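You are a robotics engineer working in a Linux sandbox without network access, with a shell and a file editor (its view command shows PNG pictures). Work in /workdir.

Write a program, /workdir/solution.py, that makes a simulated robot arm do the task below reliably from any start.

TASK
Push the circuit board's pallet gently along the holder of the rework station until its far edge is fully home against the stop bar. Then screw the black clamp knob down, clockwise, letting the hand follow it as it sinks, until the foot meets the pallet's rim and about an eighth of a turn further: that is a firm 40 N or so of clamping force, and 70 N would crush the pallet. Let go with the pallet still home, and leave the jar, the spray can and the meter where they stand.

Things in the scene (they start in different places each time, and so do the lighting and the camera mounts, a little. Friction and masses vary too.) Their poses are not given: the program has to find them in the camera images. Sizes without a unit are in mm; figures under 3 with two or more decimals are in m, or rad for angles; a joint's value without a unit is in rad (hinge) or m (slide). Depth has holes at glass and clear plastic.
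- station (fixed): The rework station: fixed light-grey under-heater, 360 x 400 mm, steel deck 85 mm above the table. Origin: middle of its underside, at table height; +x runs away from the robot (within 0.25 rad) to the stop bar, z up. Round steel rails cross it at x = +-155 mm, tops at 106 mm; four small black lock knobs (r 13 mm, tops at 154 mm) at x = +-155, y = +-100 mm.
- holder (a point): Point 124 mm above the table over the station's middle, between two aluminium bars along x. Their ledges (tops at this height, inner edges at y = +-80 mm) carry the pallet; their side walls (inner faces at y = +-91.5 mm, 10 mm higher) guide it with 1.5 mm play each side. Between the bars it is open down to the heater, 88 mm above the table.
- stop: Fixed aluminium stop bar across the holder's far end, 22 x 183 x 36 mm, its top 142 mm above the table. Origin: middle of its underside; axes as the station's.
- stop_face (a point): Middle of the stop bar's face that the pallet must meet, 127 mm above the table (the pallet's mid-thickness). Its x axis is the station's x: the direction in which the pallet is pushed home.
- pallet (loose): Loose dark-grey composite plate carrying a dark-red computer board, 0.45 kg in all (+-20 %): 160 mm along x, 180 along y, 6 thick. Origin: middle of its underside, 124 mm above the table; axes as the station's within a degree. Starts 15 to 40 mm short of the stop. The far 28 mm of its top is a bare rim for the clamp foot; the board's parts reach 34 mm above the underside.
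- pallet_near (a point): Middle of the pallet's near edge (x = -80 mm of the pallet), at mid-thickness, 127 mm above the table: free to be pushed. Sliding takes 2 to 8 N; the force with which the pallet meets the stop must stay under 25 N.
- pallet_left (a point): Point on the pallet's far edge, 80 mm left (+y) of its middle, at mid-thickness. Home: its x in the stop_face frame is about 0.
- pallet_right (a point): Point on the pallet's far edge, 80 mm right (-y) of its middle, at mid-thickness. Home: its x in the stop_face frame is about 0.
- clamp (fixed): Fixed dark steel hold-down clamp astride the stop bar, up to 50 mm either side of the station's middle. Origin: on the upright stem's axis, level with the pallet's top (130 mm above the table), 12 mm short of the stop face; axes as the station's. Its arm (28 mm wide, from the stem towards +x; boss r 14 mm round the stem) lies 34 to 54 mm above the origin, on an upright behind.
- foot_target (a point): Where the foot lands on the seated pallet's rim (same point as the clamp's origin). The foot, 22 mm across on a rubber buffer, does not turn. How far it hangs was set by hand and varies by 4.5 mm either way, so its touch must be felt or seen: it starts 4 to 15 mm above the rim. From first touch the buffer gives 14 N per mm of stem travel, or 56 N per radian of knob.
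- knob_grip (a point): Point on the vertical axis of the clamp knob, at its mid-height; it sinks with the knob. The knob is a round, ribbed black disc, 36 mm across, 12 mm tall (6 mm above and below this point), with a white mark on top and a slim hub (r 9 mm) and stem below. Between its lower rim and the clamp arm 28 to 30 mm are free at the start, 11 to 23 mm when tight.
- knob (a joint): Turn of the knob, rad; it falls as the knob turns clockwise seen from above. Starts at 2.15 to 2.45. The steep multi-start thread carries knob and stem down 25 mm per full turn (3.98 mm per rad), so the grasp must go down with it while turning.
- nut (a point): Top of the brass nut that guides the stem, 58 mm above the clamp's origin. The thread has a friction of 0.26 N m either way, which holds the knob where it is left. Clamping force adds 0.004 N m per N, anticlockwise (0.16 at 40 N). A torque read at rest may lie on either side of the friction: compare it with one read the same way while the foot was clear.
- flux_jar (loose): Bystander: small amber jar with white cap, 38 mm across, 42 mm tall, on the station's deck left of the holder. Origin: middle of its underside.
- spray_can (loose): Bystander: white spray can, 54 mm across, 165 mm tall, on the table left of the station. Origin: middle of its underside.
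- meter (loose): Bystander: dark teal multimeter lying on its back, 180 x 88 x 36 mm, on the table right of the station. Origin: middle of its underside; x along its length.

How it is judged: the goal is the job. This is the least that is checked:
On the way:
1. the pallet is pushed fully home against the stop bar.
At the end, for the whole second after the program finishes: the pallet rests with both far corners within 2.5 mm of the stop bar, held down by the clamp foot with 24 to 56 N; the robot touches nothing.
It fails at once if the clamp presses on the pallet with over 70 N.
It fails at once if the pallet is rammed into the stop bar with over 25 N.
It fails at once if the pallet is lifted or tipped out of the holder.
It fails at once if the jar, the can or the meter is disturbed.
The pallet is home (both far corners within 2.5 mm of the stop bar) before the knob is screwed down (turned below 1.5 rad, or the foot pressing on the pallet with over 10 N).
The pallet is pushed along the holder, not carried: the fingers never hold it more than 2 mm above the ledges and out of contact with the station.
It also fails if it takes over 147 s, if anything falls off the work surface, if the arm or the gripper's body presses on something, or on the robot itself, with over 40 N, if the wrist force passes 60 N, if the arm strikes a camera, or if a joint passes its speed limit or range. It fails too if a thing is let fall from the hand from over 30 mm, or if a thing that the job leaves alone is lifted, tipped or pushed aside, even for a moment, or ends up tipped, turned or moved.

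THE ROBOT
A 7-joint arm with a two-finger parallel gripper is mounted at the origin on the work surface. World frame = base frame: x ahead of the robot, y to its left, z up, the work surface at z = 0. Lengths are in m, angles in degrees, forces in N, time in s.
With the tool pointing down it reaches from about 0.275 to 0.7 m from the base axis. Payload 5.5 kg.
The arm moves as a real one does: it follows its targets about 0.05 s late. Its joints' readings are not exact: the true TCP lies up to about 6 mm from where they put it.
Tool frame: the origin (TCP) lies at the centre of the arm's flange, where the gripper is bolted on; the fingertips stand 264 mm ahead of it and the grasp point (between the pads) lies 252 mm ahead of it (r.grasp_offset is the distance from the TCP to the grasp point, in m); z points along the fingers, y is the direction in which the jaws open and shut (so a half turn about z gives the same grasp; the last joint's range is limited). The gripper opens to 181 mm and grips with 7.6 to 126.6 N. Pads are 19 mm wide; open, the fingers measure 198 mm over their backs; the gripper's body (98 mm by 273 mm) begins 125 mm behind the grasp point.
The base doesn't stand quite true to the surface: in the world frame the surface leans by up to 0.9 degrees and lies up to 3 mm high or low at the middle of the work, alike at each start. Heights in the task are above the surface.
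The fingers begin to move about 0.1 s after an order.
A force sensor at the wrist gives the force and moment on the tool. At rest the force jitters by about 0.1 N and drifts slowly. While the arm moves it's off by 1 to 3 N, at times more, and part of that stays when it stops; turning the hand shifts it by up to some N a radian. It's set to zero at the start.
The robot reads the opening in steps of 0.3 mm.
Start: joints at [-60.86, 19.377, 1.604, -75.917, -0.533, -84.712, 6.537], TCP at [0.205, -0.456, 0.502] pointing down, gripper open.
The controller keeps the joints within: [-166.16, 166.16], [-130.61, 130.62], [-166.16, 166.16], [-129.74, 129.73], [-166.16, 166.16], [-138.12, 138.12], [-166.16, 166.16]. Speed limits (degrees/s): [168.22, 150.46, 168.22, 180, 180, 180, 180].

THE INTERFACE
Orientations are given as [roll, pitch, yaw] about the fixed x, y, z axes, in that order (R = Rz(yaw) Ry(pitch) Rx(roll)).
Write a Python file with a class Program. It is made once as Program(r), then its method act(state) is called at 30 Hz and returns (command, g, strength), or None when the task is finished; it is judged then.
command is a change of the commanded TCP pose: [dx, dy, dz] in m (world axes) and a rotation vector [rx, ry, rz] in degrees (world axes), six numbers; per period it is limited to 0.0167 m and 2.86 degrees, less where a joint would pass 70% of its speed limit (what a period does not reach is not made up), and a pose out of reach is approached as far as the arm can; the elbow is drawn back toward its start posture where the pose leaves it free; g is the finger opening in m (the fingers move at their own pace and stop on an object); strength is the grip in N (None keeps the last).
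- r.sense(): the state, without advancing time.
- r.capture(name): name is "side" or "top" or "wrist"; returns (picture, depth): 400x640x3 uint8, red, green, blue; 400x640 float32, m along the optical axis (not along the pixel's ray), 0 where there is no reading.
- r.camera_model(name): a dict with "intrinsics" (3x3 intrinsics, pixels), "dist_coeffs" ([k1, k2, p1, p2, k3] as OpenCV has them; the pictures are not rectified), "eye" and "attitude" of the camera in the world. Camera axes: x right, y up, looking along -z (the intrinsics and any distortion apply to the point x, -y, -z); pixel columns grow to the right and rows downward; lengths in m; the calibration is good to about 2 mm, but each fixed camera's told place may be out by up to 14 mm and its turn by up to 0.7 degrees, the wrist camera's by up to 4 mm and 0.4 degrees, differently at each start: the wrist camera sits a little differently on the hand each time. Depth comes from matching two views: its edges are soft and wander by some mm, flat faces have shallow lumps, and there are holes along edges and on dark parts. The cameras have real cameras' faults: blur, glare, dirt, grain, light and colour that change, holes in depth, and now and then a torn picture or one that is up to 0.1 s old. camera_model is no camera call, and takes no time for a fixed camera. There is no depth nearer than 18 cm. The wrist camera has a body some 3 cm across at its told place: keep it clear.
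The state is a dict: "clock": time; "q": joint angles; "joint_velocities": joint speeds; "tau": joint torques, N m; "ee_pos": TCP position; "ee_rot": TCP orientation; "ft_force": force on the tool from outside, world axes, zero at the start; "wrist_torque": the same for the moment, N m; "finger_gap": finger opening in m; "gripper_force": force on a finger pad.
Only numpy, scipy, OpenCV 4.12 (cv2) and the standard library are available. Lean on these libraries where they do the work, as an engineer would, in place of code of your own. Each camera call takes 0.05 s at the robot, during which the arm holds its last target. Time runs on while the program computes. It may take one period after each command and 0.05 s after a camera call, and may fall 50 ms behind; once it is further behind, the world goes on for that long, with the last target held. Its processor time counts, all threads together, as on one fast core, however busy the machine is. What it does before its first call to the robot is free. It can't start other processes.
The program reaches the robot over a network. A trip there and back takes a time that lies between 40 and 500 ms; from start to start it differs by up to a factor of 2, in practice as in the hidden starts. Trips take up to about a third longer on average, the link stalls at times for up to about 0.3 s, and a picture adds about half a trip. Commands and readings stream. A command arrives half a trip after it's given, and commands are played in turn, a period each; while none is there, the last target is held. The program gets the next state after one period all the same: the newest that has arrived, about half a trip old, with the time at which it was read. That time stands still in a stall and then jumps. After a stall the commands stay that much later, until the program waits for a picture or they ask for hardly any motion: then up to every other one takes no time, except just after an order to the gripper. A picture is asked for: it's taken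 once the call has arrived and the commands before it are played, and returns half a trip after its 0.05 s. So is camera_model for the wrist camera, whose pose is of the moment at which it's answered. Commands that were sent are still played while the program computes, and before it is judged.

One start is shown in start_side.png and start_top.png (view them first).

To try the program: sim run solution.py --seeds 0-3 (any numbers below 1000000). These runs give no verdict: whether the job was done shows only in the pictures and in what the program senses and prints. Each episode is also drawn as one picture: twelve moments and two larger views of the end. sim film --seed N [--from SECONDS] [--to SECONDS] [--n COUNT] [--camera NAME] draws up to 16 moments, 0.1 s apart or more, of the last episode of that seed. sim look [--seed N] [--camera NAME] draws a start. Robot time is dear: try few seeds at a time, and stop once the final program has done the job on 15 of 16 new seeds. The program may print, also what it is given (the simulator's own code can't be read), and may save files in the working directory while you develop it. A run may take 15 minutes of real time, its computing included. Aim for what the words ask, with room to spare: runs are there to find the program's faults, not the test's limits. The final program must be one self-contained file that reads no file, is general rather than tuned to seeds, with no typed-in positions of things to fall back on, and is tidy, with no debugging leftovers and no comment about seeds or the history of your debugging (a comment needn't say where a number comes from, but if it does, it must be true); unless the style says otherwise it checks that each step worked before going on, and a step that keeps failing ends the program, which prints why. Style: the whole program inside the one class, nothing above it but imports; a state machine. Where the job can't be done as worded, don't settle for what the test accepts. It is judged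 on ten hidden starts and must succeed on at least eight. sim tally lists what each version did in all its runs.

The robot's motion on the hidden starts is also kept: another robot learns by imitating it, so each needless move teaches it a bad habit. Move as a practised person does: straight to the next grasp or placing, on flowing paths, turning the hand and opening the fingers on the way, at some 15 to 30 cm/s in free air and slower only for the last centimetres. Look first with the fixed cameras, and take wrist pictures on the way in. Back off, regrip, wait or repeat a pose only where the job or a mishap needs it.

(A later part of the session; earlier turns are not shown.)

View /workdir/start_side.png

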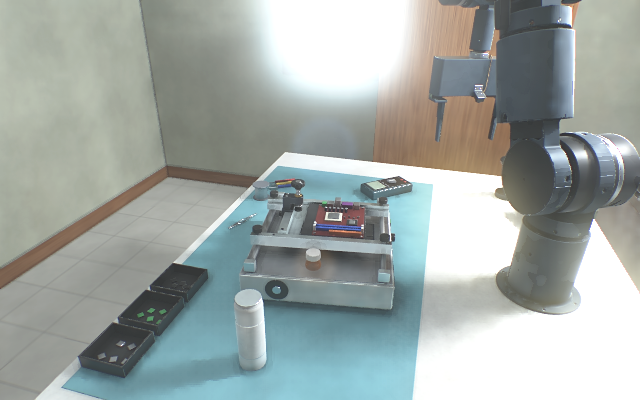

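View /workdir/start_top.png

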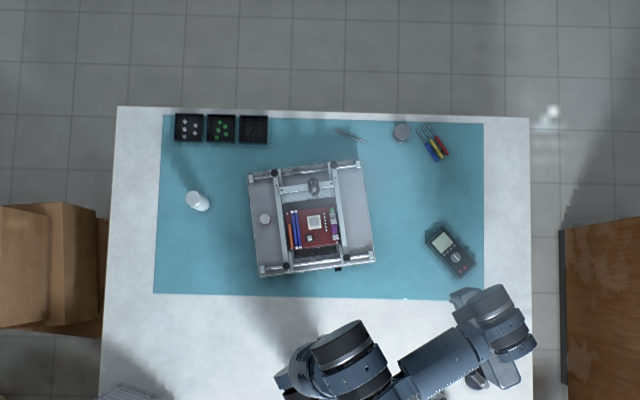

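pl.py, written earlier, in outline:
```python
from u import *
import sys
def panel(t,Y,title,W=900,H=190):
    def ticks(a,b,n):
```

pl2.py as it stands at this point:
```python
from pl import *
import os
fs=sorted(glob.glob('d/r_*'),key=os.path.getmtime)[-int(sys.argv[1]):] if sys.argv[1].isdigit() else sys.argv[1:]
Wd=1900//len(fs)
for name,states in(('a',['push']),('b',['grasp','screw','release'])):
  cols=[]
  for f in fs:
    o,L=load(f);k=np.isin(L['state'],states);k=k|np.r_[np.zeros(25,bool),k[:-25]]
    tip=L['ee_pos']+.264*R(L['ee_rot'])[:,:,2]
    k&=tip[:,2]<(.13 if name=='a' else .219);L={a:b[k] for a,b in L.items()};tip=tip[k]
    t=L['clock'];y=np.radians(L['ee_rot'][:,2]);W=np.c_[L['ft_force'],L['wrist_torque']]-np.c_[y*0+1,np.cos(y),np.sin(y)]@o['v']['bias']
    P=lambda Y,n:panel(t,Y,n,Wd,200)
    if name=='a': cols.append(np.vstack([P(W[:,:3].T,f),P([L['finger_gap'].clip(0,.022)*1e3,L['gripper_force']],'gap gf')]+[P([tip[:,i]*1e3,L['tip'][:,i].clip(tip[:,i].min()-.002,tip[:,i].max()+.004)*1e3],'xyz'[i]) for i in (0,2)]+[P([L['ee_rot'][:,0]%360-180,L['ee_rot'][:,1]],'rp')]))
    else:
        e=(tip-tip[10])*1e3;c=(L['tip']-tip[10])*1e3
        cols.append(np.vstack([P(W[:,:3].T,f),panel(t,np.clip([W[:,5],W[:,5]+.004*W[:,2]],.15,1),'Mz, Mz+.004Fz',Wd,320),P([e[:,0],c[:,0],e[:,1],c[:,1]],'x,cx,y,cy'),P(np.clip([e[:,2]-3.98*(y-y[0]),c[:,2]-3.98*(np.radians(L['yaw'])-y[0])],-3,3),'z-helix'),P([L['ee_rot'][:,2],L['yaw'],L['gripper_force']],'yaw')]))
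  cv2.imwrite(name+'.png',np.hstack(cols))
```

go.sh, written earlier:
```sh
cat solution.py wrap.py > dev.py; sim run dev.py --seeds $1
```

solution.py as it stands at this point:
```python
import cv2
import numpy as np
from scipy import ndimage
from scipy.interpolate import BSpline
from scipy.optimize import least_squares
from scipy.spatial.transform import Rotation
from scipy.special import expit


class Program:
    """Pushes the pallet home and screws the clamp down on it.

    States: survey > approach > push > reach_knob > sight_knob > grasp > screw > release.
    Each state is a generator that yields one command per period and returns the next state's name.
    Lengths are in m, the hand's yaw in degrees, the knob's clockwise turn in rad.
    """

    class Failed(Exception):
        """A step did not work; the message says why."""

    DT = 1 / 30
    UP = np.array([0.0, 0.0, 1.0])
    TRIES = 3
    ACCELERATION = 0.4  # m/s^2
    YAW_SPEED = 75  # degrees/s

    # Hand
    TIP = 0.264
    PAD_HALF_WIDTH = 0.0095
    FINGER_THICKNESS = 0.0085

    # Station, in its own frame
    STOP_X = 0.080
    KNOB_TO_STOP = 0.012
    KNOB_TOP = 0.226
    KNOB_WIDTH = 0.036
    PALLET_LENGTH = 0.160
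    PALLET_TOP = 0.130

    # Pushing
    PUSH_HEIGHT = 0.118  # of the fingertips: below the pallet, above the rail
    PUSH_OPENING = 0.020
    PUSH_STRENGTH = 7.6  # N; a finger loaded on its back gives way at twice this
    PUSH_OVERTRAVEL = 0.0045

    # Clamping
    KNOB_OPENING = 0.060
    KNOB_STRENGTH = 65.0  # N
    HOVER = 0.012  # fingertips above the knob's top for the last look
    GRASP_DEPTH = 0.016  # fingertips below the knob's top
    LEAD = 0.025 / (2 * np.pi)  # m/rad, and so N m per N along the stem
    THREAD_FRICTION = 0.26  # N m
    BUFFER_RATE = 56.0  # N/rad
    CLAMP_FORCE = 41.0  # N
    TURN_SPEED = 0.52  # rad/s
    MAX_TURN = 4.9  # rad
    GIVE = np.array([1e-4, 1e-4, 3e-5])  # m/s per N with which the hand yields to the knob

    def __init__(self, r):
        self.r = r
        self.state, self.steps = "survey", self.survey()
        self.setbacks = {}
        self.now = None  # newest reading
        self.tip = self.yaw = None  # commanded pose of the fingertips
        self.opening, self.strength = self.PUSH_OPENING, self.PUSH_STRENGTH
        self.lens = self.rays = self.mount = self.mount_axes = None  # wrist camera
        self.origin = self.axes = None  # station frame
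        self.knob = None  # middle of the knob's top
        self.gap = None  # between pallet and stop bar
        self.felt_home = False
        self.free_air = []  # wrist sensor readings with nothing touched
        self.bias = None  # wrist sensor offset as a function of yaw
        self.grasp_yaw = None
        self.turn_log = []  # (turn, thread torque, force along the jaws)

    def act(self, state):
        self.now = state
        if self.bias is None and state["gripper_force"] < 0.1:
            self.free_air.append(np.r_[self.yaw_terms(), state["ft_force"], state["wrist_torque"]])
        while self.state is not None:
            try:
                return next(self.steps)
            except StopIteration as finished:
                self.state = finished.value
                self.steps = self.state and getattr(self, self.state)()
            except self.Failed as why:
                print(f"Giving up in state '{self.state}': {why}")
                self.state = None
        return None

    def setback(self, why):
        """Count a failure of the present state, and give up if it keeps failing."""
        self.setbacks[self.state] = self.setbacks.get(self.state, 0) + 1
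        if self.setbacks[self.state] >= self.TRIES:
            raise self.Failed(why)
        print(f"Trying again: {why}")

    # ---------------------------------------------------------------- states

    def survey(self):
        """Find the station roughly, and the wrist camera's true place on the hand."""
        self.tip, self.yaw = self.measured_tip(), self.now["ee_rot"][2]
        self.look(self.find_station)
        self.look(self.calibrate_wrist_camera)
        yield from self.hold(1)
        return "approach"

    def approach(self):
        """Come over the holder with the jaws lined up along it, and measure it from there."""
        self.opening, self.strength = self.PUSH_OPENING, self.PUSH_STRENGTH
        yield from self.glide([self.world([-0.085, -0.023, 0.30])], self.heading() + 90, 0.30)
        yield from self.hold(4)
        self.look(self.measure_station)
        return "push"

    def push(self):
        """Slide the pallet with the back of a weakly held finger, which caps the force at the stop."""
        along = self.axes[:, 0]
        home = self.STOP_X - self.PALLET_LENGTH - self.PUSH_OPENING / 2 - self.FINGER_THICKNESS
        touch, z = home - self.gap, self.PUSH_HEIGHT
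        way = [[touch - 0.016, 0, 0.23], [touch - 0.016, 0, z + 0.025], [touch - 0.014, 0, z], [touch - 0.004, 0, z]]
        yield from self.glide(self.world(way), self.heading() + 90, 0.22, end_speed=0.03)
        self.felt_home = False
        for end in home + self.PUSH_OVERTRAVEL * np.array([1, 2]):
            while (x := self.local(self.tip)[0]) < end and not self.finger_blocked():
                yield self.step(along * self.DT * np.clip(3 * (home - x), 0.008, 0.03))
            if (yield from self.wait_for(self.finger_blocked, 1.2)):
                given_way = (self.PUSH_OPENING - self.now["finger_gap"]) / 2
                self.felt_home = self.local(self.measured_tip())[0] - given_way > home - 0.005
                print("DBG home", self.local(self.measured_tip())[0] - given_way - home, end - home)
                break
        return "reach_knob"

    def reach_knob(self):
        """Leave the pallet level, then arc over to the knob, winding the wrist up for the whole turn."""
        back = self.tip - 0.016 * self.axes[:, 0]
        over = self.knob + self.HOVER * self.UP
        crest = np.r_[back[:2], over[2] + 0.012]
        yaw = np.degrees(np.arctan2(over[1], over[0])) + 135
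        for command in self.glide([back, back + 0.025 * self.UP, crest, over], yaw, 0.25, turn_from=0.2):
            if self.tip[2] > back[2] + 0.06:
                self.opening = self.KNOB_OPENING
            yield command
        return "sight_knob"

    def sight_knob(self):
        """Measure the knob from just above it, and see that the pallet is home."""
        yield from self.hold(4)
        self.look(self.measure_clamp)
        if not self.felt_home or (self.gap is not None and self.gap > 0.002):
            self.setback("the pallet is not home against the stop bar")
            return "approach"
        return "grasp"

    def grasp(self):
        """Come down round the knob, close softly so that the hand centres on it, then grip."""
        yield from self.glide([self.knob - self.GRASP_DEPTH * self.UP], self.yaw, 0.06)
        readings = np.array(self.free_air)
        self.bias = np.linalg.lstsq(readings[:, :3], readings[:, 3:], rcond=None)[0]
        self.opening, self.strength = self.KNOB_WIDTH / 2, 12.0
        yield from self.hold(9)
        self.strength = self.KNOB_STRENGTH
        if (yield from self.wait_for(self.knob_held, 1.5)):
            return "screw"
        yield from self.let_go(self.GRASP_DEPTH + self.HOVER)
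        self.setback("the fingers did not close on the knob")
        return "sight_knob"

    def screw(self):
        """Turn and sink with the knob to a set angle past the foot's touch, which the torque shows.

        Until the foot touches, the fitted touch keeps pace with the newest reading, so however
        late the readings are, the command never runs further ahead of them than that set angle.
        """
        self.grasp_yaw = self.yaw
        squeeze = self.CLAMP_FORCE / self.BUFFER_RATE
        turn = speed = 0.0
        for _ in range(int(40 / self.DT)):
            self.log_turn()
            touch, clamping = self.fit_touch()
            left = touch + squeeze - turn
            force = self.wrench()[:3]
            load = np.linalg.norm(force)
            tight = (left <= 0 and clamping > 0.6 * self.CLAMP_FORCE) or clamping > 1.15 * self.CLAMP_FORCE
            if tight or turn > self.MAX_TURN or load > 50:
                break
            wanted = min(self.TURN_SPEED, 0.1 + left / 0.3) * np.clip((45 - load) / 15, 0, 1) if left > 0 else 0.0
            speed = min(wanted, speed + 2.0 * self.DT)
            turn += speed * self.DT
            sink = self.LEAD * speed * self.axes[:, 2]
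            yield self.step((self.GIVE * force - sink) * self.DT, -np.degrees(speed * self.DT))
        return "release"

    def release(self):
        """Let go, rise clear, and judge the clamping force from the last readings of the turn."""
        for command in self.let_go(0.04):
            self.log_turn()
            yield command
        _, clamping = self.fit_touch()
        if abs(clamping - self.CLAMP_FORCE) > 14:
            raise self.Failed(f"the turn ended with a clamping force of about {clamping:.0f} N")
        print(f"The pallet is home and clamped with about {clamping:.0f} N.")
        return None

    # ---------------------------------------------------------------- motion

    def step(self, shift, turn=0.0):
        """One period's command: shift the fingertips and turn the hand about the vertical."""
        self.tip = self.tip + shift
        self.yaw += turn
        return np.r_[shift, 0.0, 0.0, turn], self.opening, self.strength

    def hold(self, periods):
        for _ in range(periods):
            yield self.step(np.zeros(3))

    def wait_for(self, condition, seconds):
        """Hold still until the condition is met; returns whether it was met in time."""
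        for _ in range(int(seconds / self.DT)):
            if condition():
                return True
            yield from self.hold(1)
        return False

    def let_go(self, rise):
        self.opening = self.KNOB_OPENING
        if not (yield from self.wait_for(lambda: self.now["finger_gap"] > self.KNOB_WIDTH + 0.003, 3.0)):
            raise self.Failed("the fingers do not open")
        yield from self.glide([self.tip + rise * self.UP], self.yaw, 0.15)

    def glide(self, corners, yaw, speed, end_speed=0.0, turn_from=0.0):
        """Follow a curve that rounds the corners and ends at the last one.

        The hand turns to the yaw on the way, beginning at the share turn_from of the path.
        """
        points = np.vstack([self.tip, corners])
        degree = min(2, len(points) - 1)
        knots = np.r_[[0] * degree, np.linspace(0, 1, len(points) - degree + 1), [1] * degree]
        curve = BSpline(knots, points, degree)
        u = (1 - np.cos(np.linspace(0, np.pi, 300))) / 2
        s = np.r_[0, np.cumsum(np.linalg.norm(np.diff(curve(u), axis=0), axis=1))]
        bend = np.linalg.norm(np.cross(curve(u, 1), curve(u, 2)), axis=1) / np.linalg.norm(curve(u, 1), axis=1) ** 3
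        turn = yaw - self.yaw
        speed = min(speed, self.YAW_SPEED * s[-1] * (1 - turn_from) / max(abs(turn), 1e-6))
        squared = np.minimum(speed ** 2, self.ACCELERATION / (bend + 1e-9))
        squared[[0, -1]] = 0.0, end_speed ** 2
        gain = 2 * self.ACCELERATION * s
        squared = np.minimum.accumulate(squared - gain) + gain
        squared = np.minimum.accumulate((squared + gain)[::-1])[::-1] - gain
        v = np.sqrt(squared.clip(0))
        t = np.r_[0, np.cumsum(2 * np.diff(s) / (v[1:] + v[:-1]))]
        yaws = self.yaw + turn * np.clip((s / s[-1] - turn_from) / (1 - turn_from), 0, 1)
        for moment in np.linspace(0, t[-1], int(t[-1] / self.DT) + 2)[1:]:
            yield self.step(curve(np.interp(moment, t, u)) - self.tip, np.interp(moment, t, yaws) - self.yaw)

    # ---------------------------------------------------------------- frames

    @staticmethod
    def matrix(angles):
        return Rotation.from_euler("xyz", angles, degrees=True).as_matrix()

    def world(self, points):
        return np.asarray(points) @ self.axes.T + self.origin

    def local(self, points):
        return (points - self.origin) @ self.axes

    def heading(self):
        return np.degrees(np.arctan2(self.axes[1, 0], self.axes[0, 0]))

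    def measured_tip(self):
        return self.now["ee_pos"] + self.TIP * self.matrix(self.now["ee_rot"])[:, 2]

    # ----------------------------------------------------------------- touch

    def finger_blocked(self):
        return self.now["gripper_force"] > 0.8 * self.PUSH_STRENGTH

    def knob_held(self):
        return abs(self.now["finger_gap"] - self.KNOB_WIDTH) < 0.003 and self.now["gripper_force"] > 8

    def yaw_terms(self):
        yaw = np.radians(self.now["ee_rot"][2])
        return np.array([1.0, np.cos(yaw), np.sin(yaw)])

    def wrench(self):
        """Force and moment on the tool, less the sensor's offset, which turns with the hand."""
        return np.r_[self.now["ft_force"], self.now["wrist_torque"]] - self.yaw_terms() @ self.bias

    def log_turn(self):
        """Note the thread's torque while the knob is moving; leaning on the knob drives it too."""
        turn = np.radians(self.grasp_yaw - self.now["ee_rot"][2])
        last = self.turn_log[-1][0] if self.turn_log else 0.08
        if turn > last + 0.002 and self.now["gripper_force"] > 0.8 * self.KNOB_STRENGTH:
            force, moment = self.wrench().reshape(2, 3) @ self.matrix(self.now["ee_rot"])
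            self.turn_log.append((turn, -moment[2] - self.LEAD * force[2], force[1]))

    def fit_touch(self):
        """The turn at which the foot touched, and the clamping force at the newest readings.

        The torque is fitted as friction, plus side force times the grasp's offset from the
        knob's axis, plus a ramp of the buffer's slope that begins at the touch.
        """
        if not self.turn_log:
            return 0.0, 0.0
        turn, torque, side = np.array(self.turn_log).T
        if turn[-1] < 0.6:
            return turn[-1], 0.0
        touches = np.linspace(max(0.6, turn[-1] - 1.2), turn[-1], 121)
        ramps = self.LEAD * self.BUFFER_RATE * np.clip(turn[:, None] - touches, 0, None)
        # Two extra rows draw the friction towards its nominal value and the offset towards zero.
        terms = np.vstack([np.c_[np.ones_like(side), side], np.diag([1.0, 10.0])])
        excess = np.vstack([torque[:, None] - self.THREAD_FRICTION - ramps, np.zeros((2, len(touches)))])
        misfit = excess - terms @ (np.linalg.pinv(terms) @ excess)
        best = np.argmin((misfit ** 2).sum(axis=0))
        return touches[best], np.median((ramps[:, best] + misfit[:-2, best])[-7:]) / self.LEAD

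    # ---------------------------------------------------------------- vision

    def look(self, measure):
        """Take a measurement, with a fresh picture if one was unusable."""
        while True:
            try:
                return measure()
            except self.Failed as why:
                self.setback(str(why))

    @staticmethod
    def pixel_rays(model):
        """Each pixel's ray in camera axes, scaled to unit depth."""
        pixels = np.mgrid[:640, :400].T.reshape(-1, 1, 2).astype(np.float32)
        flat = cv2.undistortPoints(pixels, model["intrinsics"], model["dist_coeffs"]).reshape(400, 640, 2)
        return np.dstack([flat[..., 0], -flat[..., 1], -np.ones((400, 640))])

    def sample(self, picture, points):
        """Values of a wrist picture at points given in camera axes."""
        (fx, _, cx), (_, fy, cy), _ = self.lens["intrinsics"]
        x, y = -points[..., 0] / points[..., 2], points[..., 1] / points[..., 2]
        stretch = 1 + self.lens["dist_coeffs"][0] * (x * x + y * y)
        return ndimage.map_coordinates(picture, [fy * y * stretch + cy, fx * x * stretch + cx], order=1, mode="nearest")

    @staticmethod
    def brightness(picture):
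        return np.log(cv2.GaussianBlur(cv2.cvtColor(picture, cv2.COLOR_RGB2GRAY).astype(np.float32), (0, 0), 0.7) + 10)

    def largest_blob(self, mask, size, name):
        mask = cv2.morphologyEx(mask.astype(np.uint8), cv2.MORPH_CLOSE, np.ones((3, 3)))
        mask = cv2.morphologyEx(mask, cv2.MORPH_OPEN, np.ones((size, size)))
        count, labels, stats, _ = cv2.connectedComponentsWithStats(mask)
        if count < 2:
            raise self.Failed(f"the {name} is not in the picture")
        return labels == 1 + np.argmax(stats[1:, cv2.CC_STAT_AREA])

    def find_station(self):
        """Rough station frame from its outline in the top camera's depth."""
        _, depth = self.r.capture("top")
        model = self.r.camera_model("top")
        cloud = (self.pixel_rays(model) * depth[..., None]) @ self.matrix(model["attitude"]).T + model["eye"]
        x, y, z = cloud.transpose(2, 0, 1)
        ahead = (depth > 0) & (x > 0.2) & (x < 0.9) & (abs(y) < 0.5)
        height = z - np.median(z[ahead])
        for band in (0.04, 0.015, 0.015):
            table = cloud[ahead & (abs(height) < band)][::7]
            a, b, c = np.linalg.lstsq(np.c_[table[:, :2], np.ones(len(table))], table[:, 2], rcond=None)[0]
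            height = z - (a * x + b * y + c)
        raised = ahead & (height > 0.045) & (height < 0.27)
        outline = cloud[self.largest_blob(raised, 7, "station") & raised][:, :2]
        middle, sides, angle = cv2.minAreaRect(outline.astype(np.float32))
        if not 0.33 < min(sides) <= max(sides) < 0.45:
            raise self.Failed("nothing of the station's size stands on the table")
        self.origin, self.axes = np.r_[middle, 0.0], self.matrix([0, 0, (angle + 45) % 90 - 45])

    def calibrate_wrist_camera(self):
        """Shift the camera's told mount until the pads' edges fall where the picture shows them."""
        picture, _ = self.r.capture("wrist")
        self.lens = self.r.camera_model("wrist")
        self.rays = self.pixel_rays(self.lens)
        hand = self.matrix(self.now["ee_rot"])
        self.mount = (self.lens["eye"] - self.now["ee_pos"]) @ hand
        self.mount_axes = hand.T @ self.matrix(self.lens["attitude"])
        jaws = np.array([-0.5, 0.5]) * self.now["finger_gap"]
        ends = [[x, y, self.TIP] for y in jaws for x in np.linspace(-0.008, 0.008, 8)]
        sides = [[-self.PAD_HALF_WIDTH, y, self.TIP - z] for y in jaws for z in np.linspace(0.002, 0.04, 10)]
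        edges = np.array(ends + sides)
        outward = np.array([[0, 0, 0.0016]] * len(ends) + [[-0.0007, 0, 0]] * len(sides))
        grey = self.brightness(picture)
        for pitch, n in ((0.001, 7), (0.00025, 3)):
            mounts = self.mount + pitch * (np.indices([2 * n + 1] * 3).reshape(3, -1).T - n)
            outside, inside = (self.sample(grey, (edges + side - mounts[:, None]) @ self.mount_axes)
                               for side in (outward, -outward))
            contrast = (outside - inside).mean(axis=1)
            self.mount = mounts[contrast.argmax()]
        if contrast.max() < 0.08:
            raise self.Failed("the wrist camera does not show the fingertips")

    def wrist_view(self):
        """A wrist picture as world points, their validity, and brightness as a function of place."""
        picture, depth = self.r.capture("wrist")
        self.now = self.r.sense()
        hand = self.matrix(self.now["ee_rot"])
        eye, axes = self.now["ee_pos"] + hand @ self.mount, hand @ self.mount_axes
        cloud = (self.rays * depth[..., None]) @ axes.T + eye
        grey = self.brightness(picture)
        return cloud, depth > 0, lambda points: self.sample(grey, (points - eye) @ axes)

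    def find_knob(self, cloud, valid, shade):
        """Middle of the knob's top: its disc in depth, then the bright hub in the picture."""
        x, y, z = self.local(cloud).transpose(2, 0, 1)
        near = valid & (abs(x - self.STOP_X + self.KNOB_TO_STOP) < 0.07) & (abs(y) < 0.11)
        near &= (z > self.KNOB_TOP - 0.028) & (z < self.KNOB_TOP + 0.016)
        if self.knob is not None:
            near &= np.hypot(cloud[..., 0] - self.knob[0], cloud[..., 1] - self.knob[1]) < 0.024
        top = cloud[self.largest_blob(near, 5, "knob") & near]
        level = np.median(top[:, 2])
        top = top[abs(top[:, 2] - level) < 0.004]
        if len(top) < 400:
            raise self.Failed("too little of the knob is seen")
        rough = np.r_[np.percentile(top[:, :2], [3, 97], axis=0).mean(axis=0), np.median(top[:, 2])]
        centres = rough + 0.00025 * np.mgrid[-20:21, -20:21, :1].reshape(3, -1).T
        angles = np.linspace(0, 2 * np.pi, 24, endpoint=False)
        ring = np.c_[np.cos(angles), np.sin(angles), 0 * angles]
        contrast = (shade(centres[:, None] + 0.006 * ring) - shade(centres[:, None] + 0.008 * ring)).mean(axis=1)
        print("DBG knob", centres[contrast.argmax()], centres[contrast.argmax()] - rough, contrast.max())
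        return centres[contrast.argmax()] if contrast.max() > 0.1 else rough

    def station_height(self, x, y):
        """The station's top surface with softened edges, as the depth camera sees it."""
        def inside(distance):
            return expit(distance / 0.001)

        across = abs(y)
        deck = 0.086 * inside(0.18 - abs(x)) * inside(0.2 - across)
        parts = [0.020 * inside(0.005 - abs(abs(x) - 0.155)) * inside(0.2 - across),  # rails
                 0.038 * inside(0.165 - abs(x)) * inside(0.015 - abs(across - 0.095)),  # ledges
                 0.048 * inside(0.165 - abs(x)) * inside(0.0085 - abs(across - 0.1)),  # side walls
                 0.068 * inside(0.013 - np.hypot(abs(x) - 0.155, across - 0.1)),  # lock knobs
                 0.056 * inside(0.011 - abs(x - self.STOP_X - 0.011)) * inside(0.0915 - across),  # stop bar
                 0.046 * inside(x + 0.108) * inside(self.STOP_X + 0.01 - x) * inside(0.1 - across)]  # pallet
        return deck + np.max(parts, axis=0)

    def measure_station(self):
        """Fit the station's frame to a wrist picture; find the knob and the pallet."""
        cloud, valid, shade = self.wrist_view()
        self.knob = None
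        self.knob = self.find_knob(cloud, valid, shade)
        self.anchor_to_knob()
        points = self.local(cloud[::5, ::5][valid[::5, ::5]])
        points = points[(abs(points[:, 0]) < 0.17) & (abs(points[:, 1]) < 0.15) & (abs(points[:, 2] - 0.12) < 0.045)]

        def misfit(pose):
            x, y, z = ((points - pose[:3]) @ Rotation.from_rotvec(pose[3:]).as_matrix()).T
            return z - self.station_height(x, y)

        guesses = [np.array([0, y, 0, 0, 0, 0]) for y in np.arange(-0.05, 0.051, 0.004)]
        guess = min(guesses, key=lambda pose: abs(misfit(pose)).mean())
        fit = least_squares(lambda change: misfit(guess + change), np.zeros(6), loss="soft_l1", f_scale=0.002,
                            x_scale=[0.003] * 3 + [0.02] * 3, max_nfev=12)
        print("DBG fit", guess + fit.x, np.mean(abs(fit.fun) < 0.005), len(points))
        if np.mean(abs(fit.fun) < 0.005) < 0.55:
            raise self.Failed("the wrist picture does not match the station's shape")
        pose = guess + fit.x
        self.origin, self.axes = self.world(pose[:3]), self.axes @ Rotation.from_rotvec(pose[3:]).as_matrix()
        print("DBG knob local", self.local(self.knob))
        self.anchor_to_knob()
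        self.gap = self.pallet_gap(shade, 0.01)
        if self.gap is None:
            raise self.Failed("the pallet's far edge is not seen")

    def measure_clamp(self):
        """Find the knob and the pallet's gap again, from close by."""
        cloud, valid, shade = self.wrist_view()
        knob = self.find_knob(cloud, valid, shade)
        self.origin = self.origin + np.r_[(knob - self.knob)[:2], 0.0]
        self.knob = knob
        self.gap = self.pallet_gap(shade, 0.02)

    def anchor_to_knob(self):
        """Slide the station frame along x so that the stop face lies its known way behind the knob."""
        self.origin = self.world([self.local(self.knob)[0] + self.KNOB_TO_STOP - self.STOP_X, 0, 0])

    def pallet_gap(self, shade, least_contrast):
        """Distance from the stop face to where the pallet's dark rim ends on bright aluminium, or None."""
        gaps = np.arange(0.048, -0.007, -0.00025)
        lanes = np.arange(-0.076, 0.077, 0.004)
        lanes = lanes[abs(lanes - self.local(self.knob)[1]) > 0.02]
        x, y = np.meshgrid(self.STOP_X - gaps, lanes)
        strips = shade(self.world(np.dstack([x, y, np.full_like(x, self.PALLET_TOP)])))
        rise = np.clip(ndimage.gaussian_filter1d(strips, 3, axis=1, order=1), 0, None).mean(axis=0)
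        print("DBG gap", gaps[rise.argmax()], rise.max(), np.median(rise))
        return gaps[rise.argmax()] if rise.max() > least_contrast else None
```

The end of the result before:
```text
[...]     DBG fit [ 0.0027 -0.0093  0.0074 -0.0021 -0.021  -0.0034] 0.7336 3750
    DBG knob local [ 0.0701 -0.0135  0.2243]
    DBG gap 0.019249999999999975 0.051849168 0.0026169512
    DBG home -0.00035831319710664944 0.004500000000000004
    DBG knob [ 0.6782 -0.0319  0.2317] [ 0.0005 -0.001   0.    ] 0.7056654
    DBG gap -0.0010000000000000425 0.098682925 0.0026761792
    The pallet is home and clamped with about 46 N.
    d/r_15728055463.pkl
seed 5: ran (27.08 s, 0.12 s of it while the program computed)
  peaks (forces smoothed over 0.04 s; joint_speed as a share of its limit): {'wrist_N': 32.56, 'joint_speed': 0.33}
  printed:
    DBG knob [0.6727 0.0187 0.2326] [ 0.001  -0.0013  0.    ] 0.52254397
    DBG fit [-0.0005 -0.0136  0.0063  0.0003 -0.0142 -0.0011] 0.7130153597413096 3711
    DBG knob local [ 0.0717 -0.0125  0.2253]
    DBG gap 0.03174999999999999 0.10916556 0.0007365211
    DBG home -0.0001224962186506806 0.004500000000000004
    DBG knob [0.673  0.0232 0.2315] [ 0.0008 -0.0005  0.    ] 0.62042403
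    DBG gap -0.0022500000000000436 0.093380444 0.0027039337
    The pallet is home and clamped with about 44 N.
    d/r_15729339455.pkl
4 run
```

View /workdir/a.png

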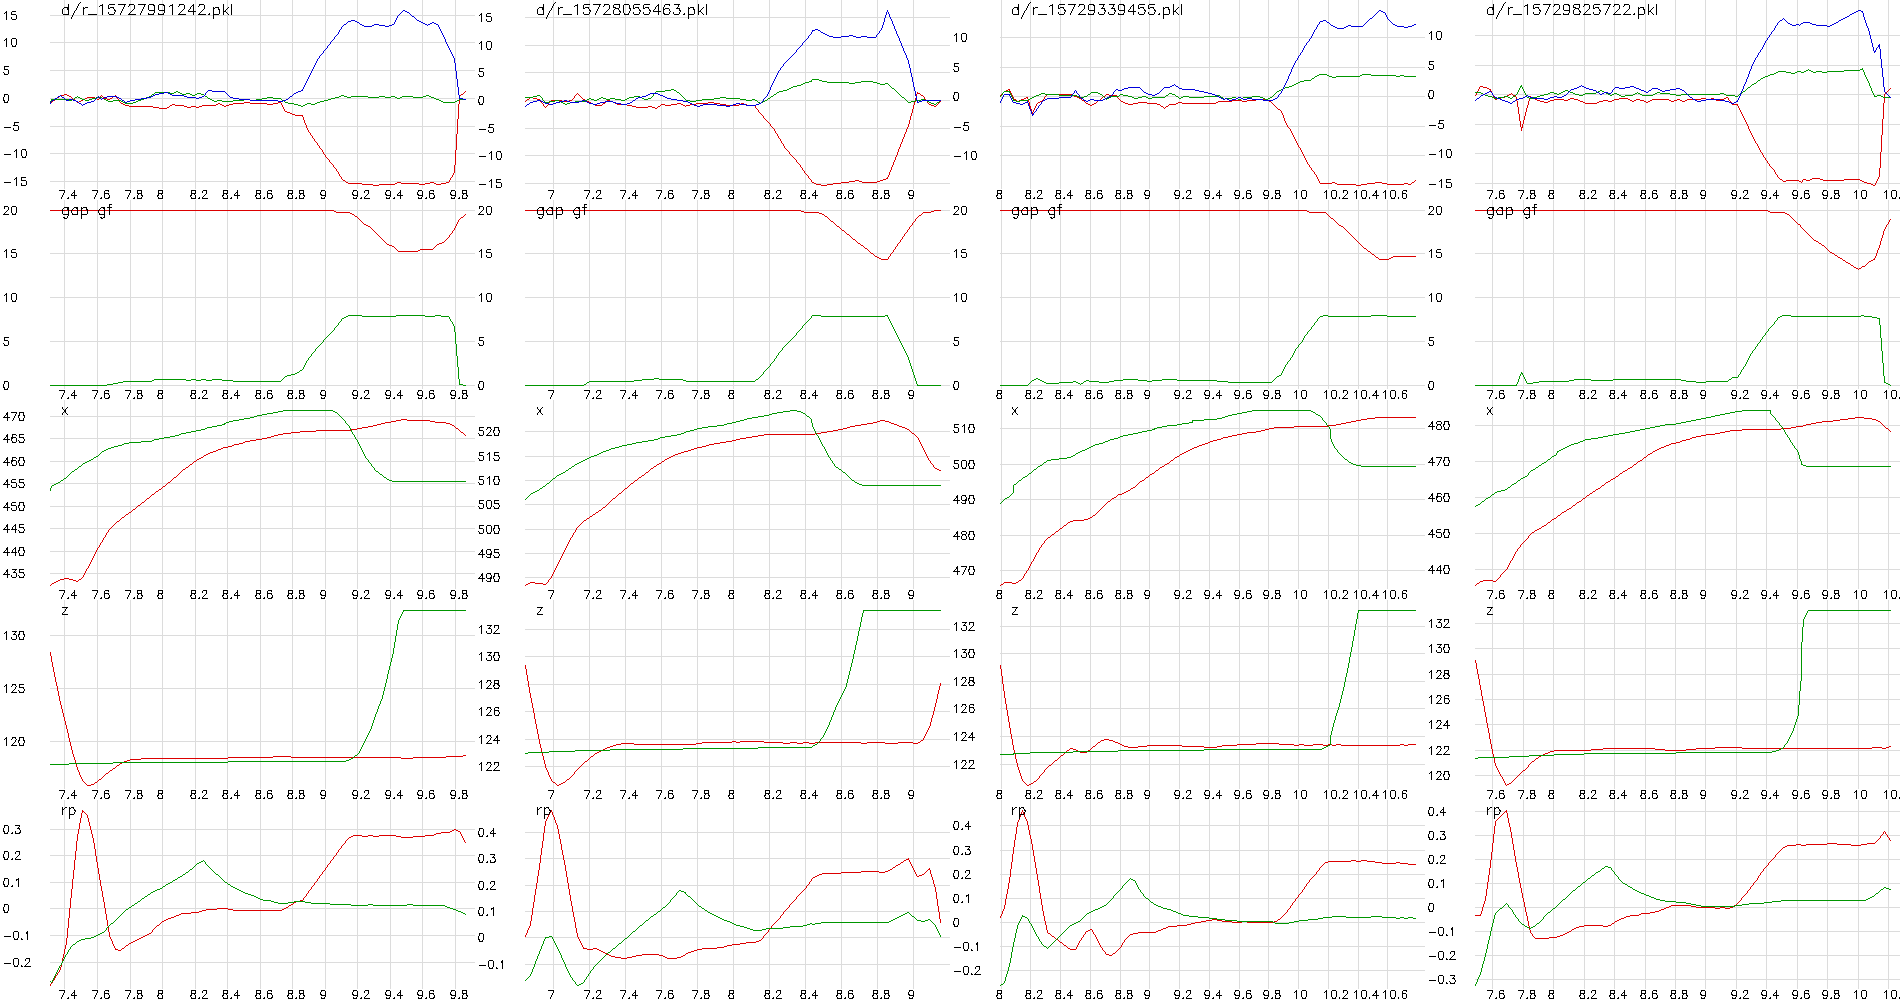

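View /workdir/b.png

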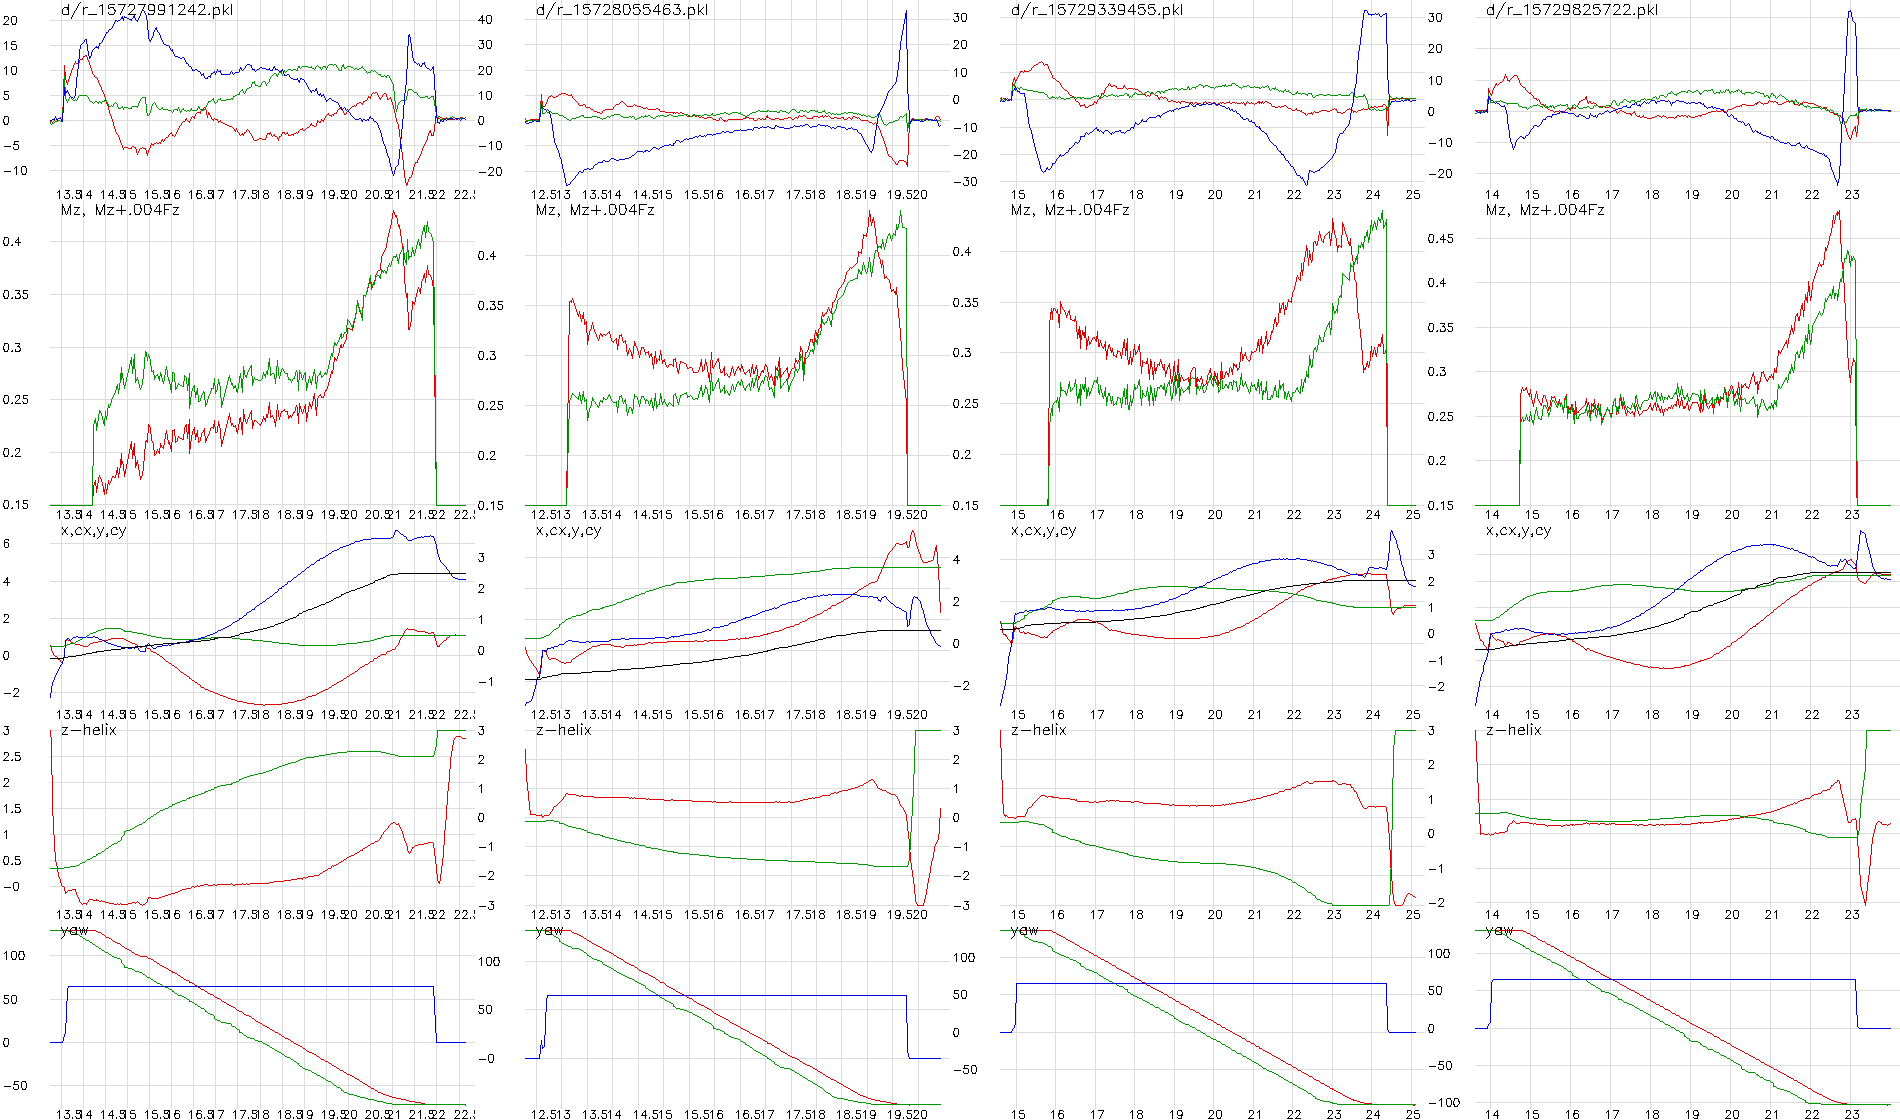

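```bash
cd /workdir; cat > an.py <<'E'
from pl import *
import solution,os
for f in sorted(glob.glob('d/r_*'),key=os.path.getmtime)[-int(sys.argv[1]):]:
    o,L=load(f);p=solution.Program(None);tl=o['tl'];p.turn_log=tl;c,F=p.fit_touch();a,T,S=np.array(tl).T
    ex=np.linalg.lstsq(np.c_[a*0+1,S],T-.223*np.clip(a-c,0,9),rcond=None)[0]
    E=[]
    for n in range(5,len(tl)): p.turn_log=tl[:n];E.append((a[n-1],*p.fit_touch()))
    E=np.array(E);pre=E[:,0]<c;k=L['state']=='screw'
    print(f[-9:],'touch %.2f Fang %.0f Ftq %.0f'%(c,56*(a[-1]-c),F),ex,'err',np.interp(c+np.array([.15,.2,.3,.4]),E[:,0],E[:,1]-c).round(2),'false %.2f %.0f'%((E[pre,0]-E[pre,1]).max(),E[pre,2].max()),'lead',np.percentile(np.radians(L['ee_rot'][k,2]-L['yaw'][k]),[50,100]).round(2),'q4 %.0f q7 %.0f %.0f'%(L['q'][:,3].max(),L['q'][:,6].min(),L['q'][:,6].max()))
E
python3 an.py 4
```

```text
91242.pkl touch 2.77 Fang 42 Ftq 40 [ 0.261 -0.004] err [-0.13 -0.12 -0.09 -0.07] false 0.15 6 lead [0.37 0.44] q4 -47 q7 -125 74
55463.pkl touch 2.36 Fang 43 Ftq 46 [ 0.265  -0.0017] err [-0.06 -0.06 -0.05 -0.03] false 0.11 3 lead [0.26 0.3 ] q4 -29 q7 -125 52
39455.pkl touch 3.33 Fang 42 Ftq 44 [ 0.2623 -0.0015] err [-0.03 -0.03 -0.02 -0.01] false 0.08 2 lead [0.4  0.45] q4 -32 q7 -125 106
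25722.pkl touch 3.38 Fang 41 Ftq 45 [ 0.2637 -0.0025] err [-0.04 -0.05 -0.03 -0.01] false 0.08 2 lead [0.36 0.43] q4 -43 q7 -125 107
```

```bash
cd /workdir; cat > ed2.py <<'E'
s=open('solution.py').read()
a=s.index('    def grasp(self):');b=s.index('    # ---------------------------------------------------------------- motion')
s=s[:a]+'''    def descend(self):
        """Come down round the knob, and fit the wrist sensor's offset to the readings so far."""
        to_camera = self.matrix([0, 0, self.yaw])[:, 0]
        yield from self.glide([self.knob - self.GRASP_DEPTH * self.UP + self.GRASP_TRIM * to_camera], self.yaw, 0.06)
        readings = np.array(self.free_air)
        self.bias = np.linalg.lstsq(readings[:, :3], readings[:, 3:], rcond=None)[0]
        return "grasp"

    def grasp(self):
        """Close softly, so that the pads can slip while the arm settles, and then grip."""
        self.opening, self.strength = self.KNOB_WIDTH / 2, self.SOFT_GRIP
        if (yield from self.wait_for(self.knob_held, 2.0)):
            self.strength = self.FIRM_GRIP
            yield from self.hold(2)
            return "screw"
        yield from self.open_fingers()
        yield from self.glide([self.knob + self.HOVER * self.UP], self.yaw, 0.15)
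        self.setback("the fingers did not close on the knob")
        return "sight_knob"

    def screw(self):
        """Turn and sink with the knob to a set angle past the foot's touch, which the torque shows.

        Until the foot touches, the fitted touch keeps pace with the newest reading, so however
        late the readings are, the command never runs further ahead of them than that set angle.
        """
        turn = self.turn_log[-1][0] if self.turn_log else 0.0
        self.unturned_yaw = self.yaw + np.degrees(turn)
        for _ in range(int(30 / self.DT)):
            self.log_turn()
            touch, clamping = self.fit_touch()
            far_enough = turn >= touch + self.CLAMP_FORCE / self.BUFFER_RATE
            tight = clamping > (0.25 if far_enough else 1.0) * self.CLAMP_FORCE
            force = self.wrench()[:3]
            if tight or turn > self.MAX_TURN or np.linalg.norm(force) > self.MAX_LOAD:
                break
            self.turn_rate = 0.0 if far_enough else min(self.TURN_SPEED, self.turn_rate + 3.0 * self.DT)
            turn += self.turn_rate * self.DT
            yield self.helix_step(self.turn_rate, force)
        return "release"

    def release(self):
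        """Open as the turn runs out, and judge the clamping force from the last readings."""
        self.opening = self.KNOB_OPENING
        for share in (1.0, 0.8, 0.6, 0.4, 0.2):
            self.log_turn()
            yield self.helix_step(share * self.turn_rate, np.zeros(3))
        self.turn_rate = 0.0
        for command in self.open_fingers():
            self.log_turn()
            yield command
        _, clamping = self.fit_touch()
        if clamping < self.CLAMP_FORCE - 9:
            self.setback(f"the turn ended with a clamping force of only {clamping:.0f} N")
            return "grasp"
        return "withdraw"

    def withdraw(self):
        """Rise clear of the knob and report."""
        yield from self.glide([self.tip + 0.04 * self.UP], self.yaw, 0.15)
        _, clamping = self.fit_touch()
        if clamping > self.CLAMP_FORCE + 14:
            raise self.Failed(f"the clamp is too tight, at about {clamping:.0f} N")
        print(f"The pallet is home and clamped with about {clamping:.0f} N.")
        return None

'''+s[b:]
def rep(a,b):
    global s
    assert a in s,a
    s=s.replace(a,b)
rep('''            return "approach"
        return "grasp"''','''            return "approach"
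        return "descend"''')
rep('''    def let_go(self, rise):''','''    def open_fingers(self):''')
rep('''        yield from self.glide([self.tip + rise * self.UP], self.yaw, 0.15)
''','')
rep('''    def hold(self, periods):''','''    def helix_step(self, rate, force):
        """One period of turning clockwise and sinking with the thread, yielding a little to the force."""
        sink = self.LEAD * rate * self.axes[:, 2]
        return self.step((self.GIVE * force - sink) * self.DT, -np.degrees(rate * self.DT))

    def hold(self, periods):''')
rep('''    PUSH_STRENGTH = 7.6  # N; a finger loaded on its back gives way at twice this
''','')
rep('''    KNOB_STRENGTH = 65.0  # N
''','')
rep('''    FINGER_THICKNESS = 0.0085
''','''    FINGER_THICKNESS = 0.0085
    SOFT_GRIP = 7.6  # N; a finger loaded on its back gives way at twice this
    FIRM_GRIP = 65.0  # N
''')
rep('PUSH_STRENGTH','SOFT_GRIP');rep('KNOB_STRENGTH','FIRM_GRIP')
rep('self.grasp_yaw = None\n','self.unturned_yaw = None  # the hand\'s yaw that stands for no turn of the knob\n        self.turn_rate = 0.0\n');rep('grasp_yaw','unturned_yaw')
rep('self.now["gripper_force"] > 8\n','self.finger_blocked()\n')
rep('TURN_SPEED = 0.52','TURN_SPEED = 0.47');rep('CLAMP_FORCE = 41.0','CLAMP_FORCE = 40.0')
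rep('''    MAX_TURN = 4.9  # rad
''','''    MAX_TURN = 4.9  # rad
    MAX_LOAD = 48.0  # N at the wrist, at which the hand lets go
''')
rep('''    LEAD = 0.025''','''    GRASP_TRIM = 0.002  # towards the camera: centres the knob across the pads
    LEAD = 0.025''')
rep('sight_knob > grasp > screw > release.','sight_knob > descend > grasp > screw > release > withdraw.')
open('solution.py','w').write(s)
E
python3 ed2.py; sh go.sh 4-9 | grep -v -e drawn -e 'DBG knob'; python3 an.py 6; python3 pl2.py 6
```

View /workdir/b.png

```text
seed 4: ran (22.03 s, 0.14 s of it while the program computed)
  peaks (forces smoothed over 0.04 s; joint_speed as a share of its limit): {'wrist_N': 25.46, 'joint_speed': 0.34}
  printed:
    DBG fit [ 0.0029 -0.0103  0.0075 -0.0029 -0.0206 -0.0045] 0.7251134240725914 3747
    DBG gap 0.019499999999999976 0.051395457 0.0022709267
    DBG home -0.0007391052643279522 0.004500000000000004
    DBG gap -0.0007500000000000423 0.09785643 0.00275207
    The pallet is home and clamped with about 33 N.
    d/r_17879519851.pkl
seed 5: ran (27.02 s, 0.12 s of it while the program computed)
  peaks (forces smoothed over 0.04 s; joint_speed as a share of its limit): {'wrist_N': 22.93, 'joint_speed': 0.33}
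  printed:
    DBG fit [-0.0009 -0.0137  0.0063  0.0003 -0.0144 -0.0018] 0.7128579146407348 3702
    DBG gap 0.03174999999999999 0.10957816 0.0007685276
    DBG home -0.00010722022637982276 0.004500000000000004
    DBG gap -0.0022500000000000436 0.09223115 0.0026793103
    The pallet is home and clamped with about 36 N.
    d/r_17882675346.pkl
seed 6: stopped at 6.80 s: the force at the wrist passed 60 N (6.8 s, 0.18 s of it while the program computed)
  peaks (forces smoothed over 0.04 s; joint_speed as a share of its limit): {'wrist_N': 78.52, 'joint_speed': 0.24}
  printed:
    DBG fit [ 0.0005 -0.0001  0.0052 -0.0037 -0.0166 -0.0237] 0.732927138867733 3939
    DBG gap -0.004000000000000045 0.037704412 0.0019431531
seed 7: stopped at 7.18 s: the force at the wrist passed 60 N (7.18 s, 0.14 s of it while the program computed)
  peaks (forces smoothed over 0.04 s; joint_speed as a share of its limit): {'wrist_N': 76.57, 'joint_speed': 0.2}
  printed:
    DBG fit [ 0.0017 -0.0129  0.0062 -0.0049 -0.0216 -0.0108] 0.7201952723535457 3892
    DBG gap -0.0032500000000000445 0.026987651 0.0014826229
seed 8: ran (22.77 s, 0.17 s of it while the program computed)
  peaks (forces smoothed over 0.04 s; joint_speed as a share of its limit): {'wrist_N': 30.43, 'joint_speed': 0.3}
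  printed:
    DBG fit [-0.0004 -0.0019  0.0054 -0.0053 -0.0166 -0.0048] 0.7067478437341451 3942
    DBG gap 0.03249999999999999 0.10799012 0.0011475969
    DBG home -0.0003421395161039842 0.004500000000000004
    DBG gap -0.0017500000000000432 0.07259903 0.0019321479
    The pallet is home and clamped with about 37 N.
    d/r_17887813056.pkl
seed 9: ran (27.64 s, 0.13 s of it while the program computed)
  peaks (forces smoothed over 0.04 s; joint_speed as a share of its limit): {'wrist_N': 28.32, 'joint_speed': 0.32}
  printed:
    DBG fit [-0.0016 -0.0083  0.0055 -0.0013 -0.0132 -0.0116] 0.709278350515464 3880
    DBG gap 0.031499999999999986 0.082508504 0.00045409196
    DBG home 0.0016880471437748512 0.004500000000000004
    DBG gap -0.0030000000000000443 0.06193962 0.0035346858
    The pallet is home and clamped with about 41 N.
    d/r_17892058487.pkl
6 run
39455.pkl touch 3.33 Fang 42 Ftq 44 [ 0.2623 -0.0015] err [-0.03 -0.03 -0.02 -0.01] false 0.08 2 lead [0.4  0.45] q4 -32 q7 -125 106
25722.pkl touch 3.38 Fang 41 Ftq 45 [ 0.2637 -0.0025] err [-0.04 -0.05 -0.03 -0.01] false 0.08 2 lead [0.36 0.43] q4 -43 q7 -125 107
19851.pkl touch 2.32 Fang 40 Ftq 33 [ 0.2711 -0.0008] err [-0.06 -0.06 -0.05 -0.03] false 0.08 3 lead [0.24 0.28] q4 -29 q7 -125 48
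75346.pkl touch 3.25 Fang 40 Ftq 36 [ 0.2734 -0.0011] err [-0.03 -0.03 -0.02 -0.01] false 0.11 3 lead [0.37 0.42] q4 -32 q7 -125 101
13056.pkl touch 1.48 Fang 41 Ftq 37 [0.2573 0.0006] err [-0.01 -0.02 -0.01 -0.  ] false 0.05 1 lead [0.3  0.35] q4 -41 q7 -125 7
58487.pkl touch 3.35 Fang 43 Ftq 41 [ 0.2798 -0.0012] err [-0.01 -0.01  0.    0.01] false 0.09 3 lead [0.36 0.42] q4 -32 q7 -125 109
```

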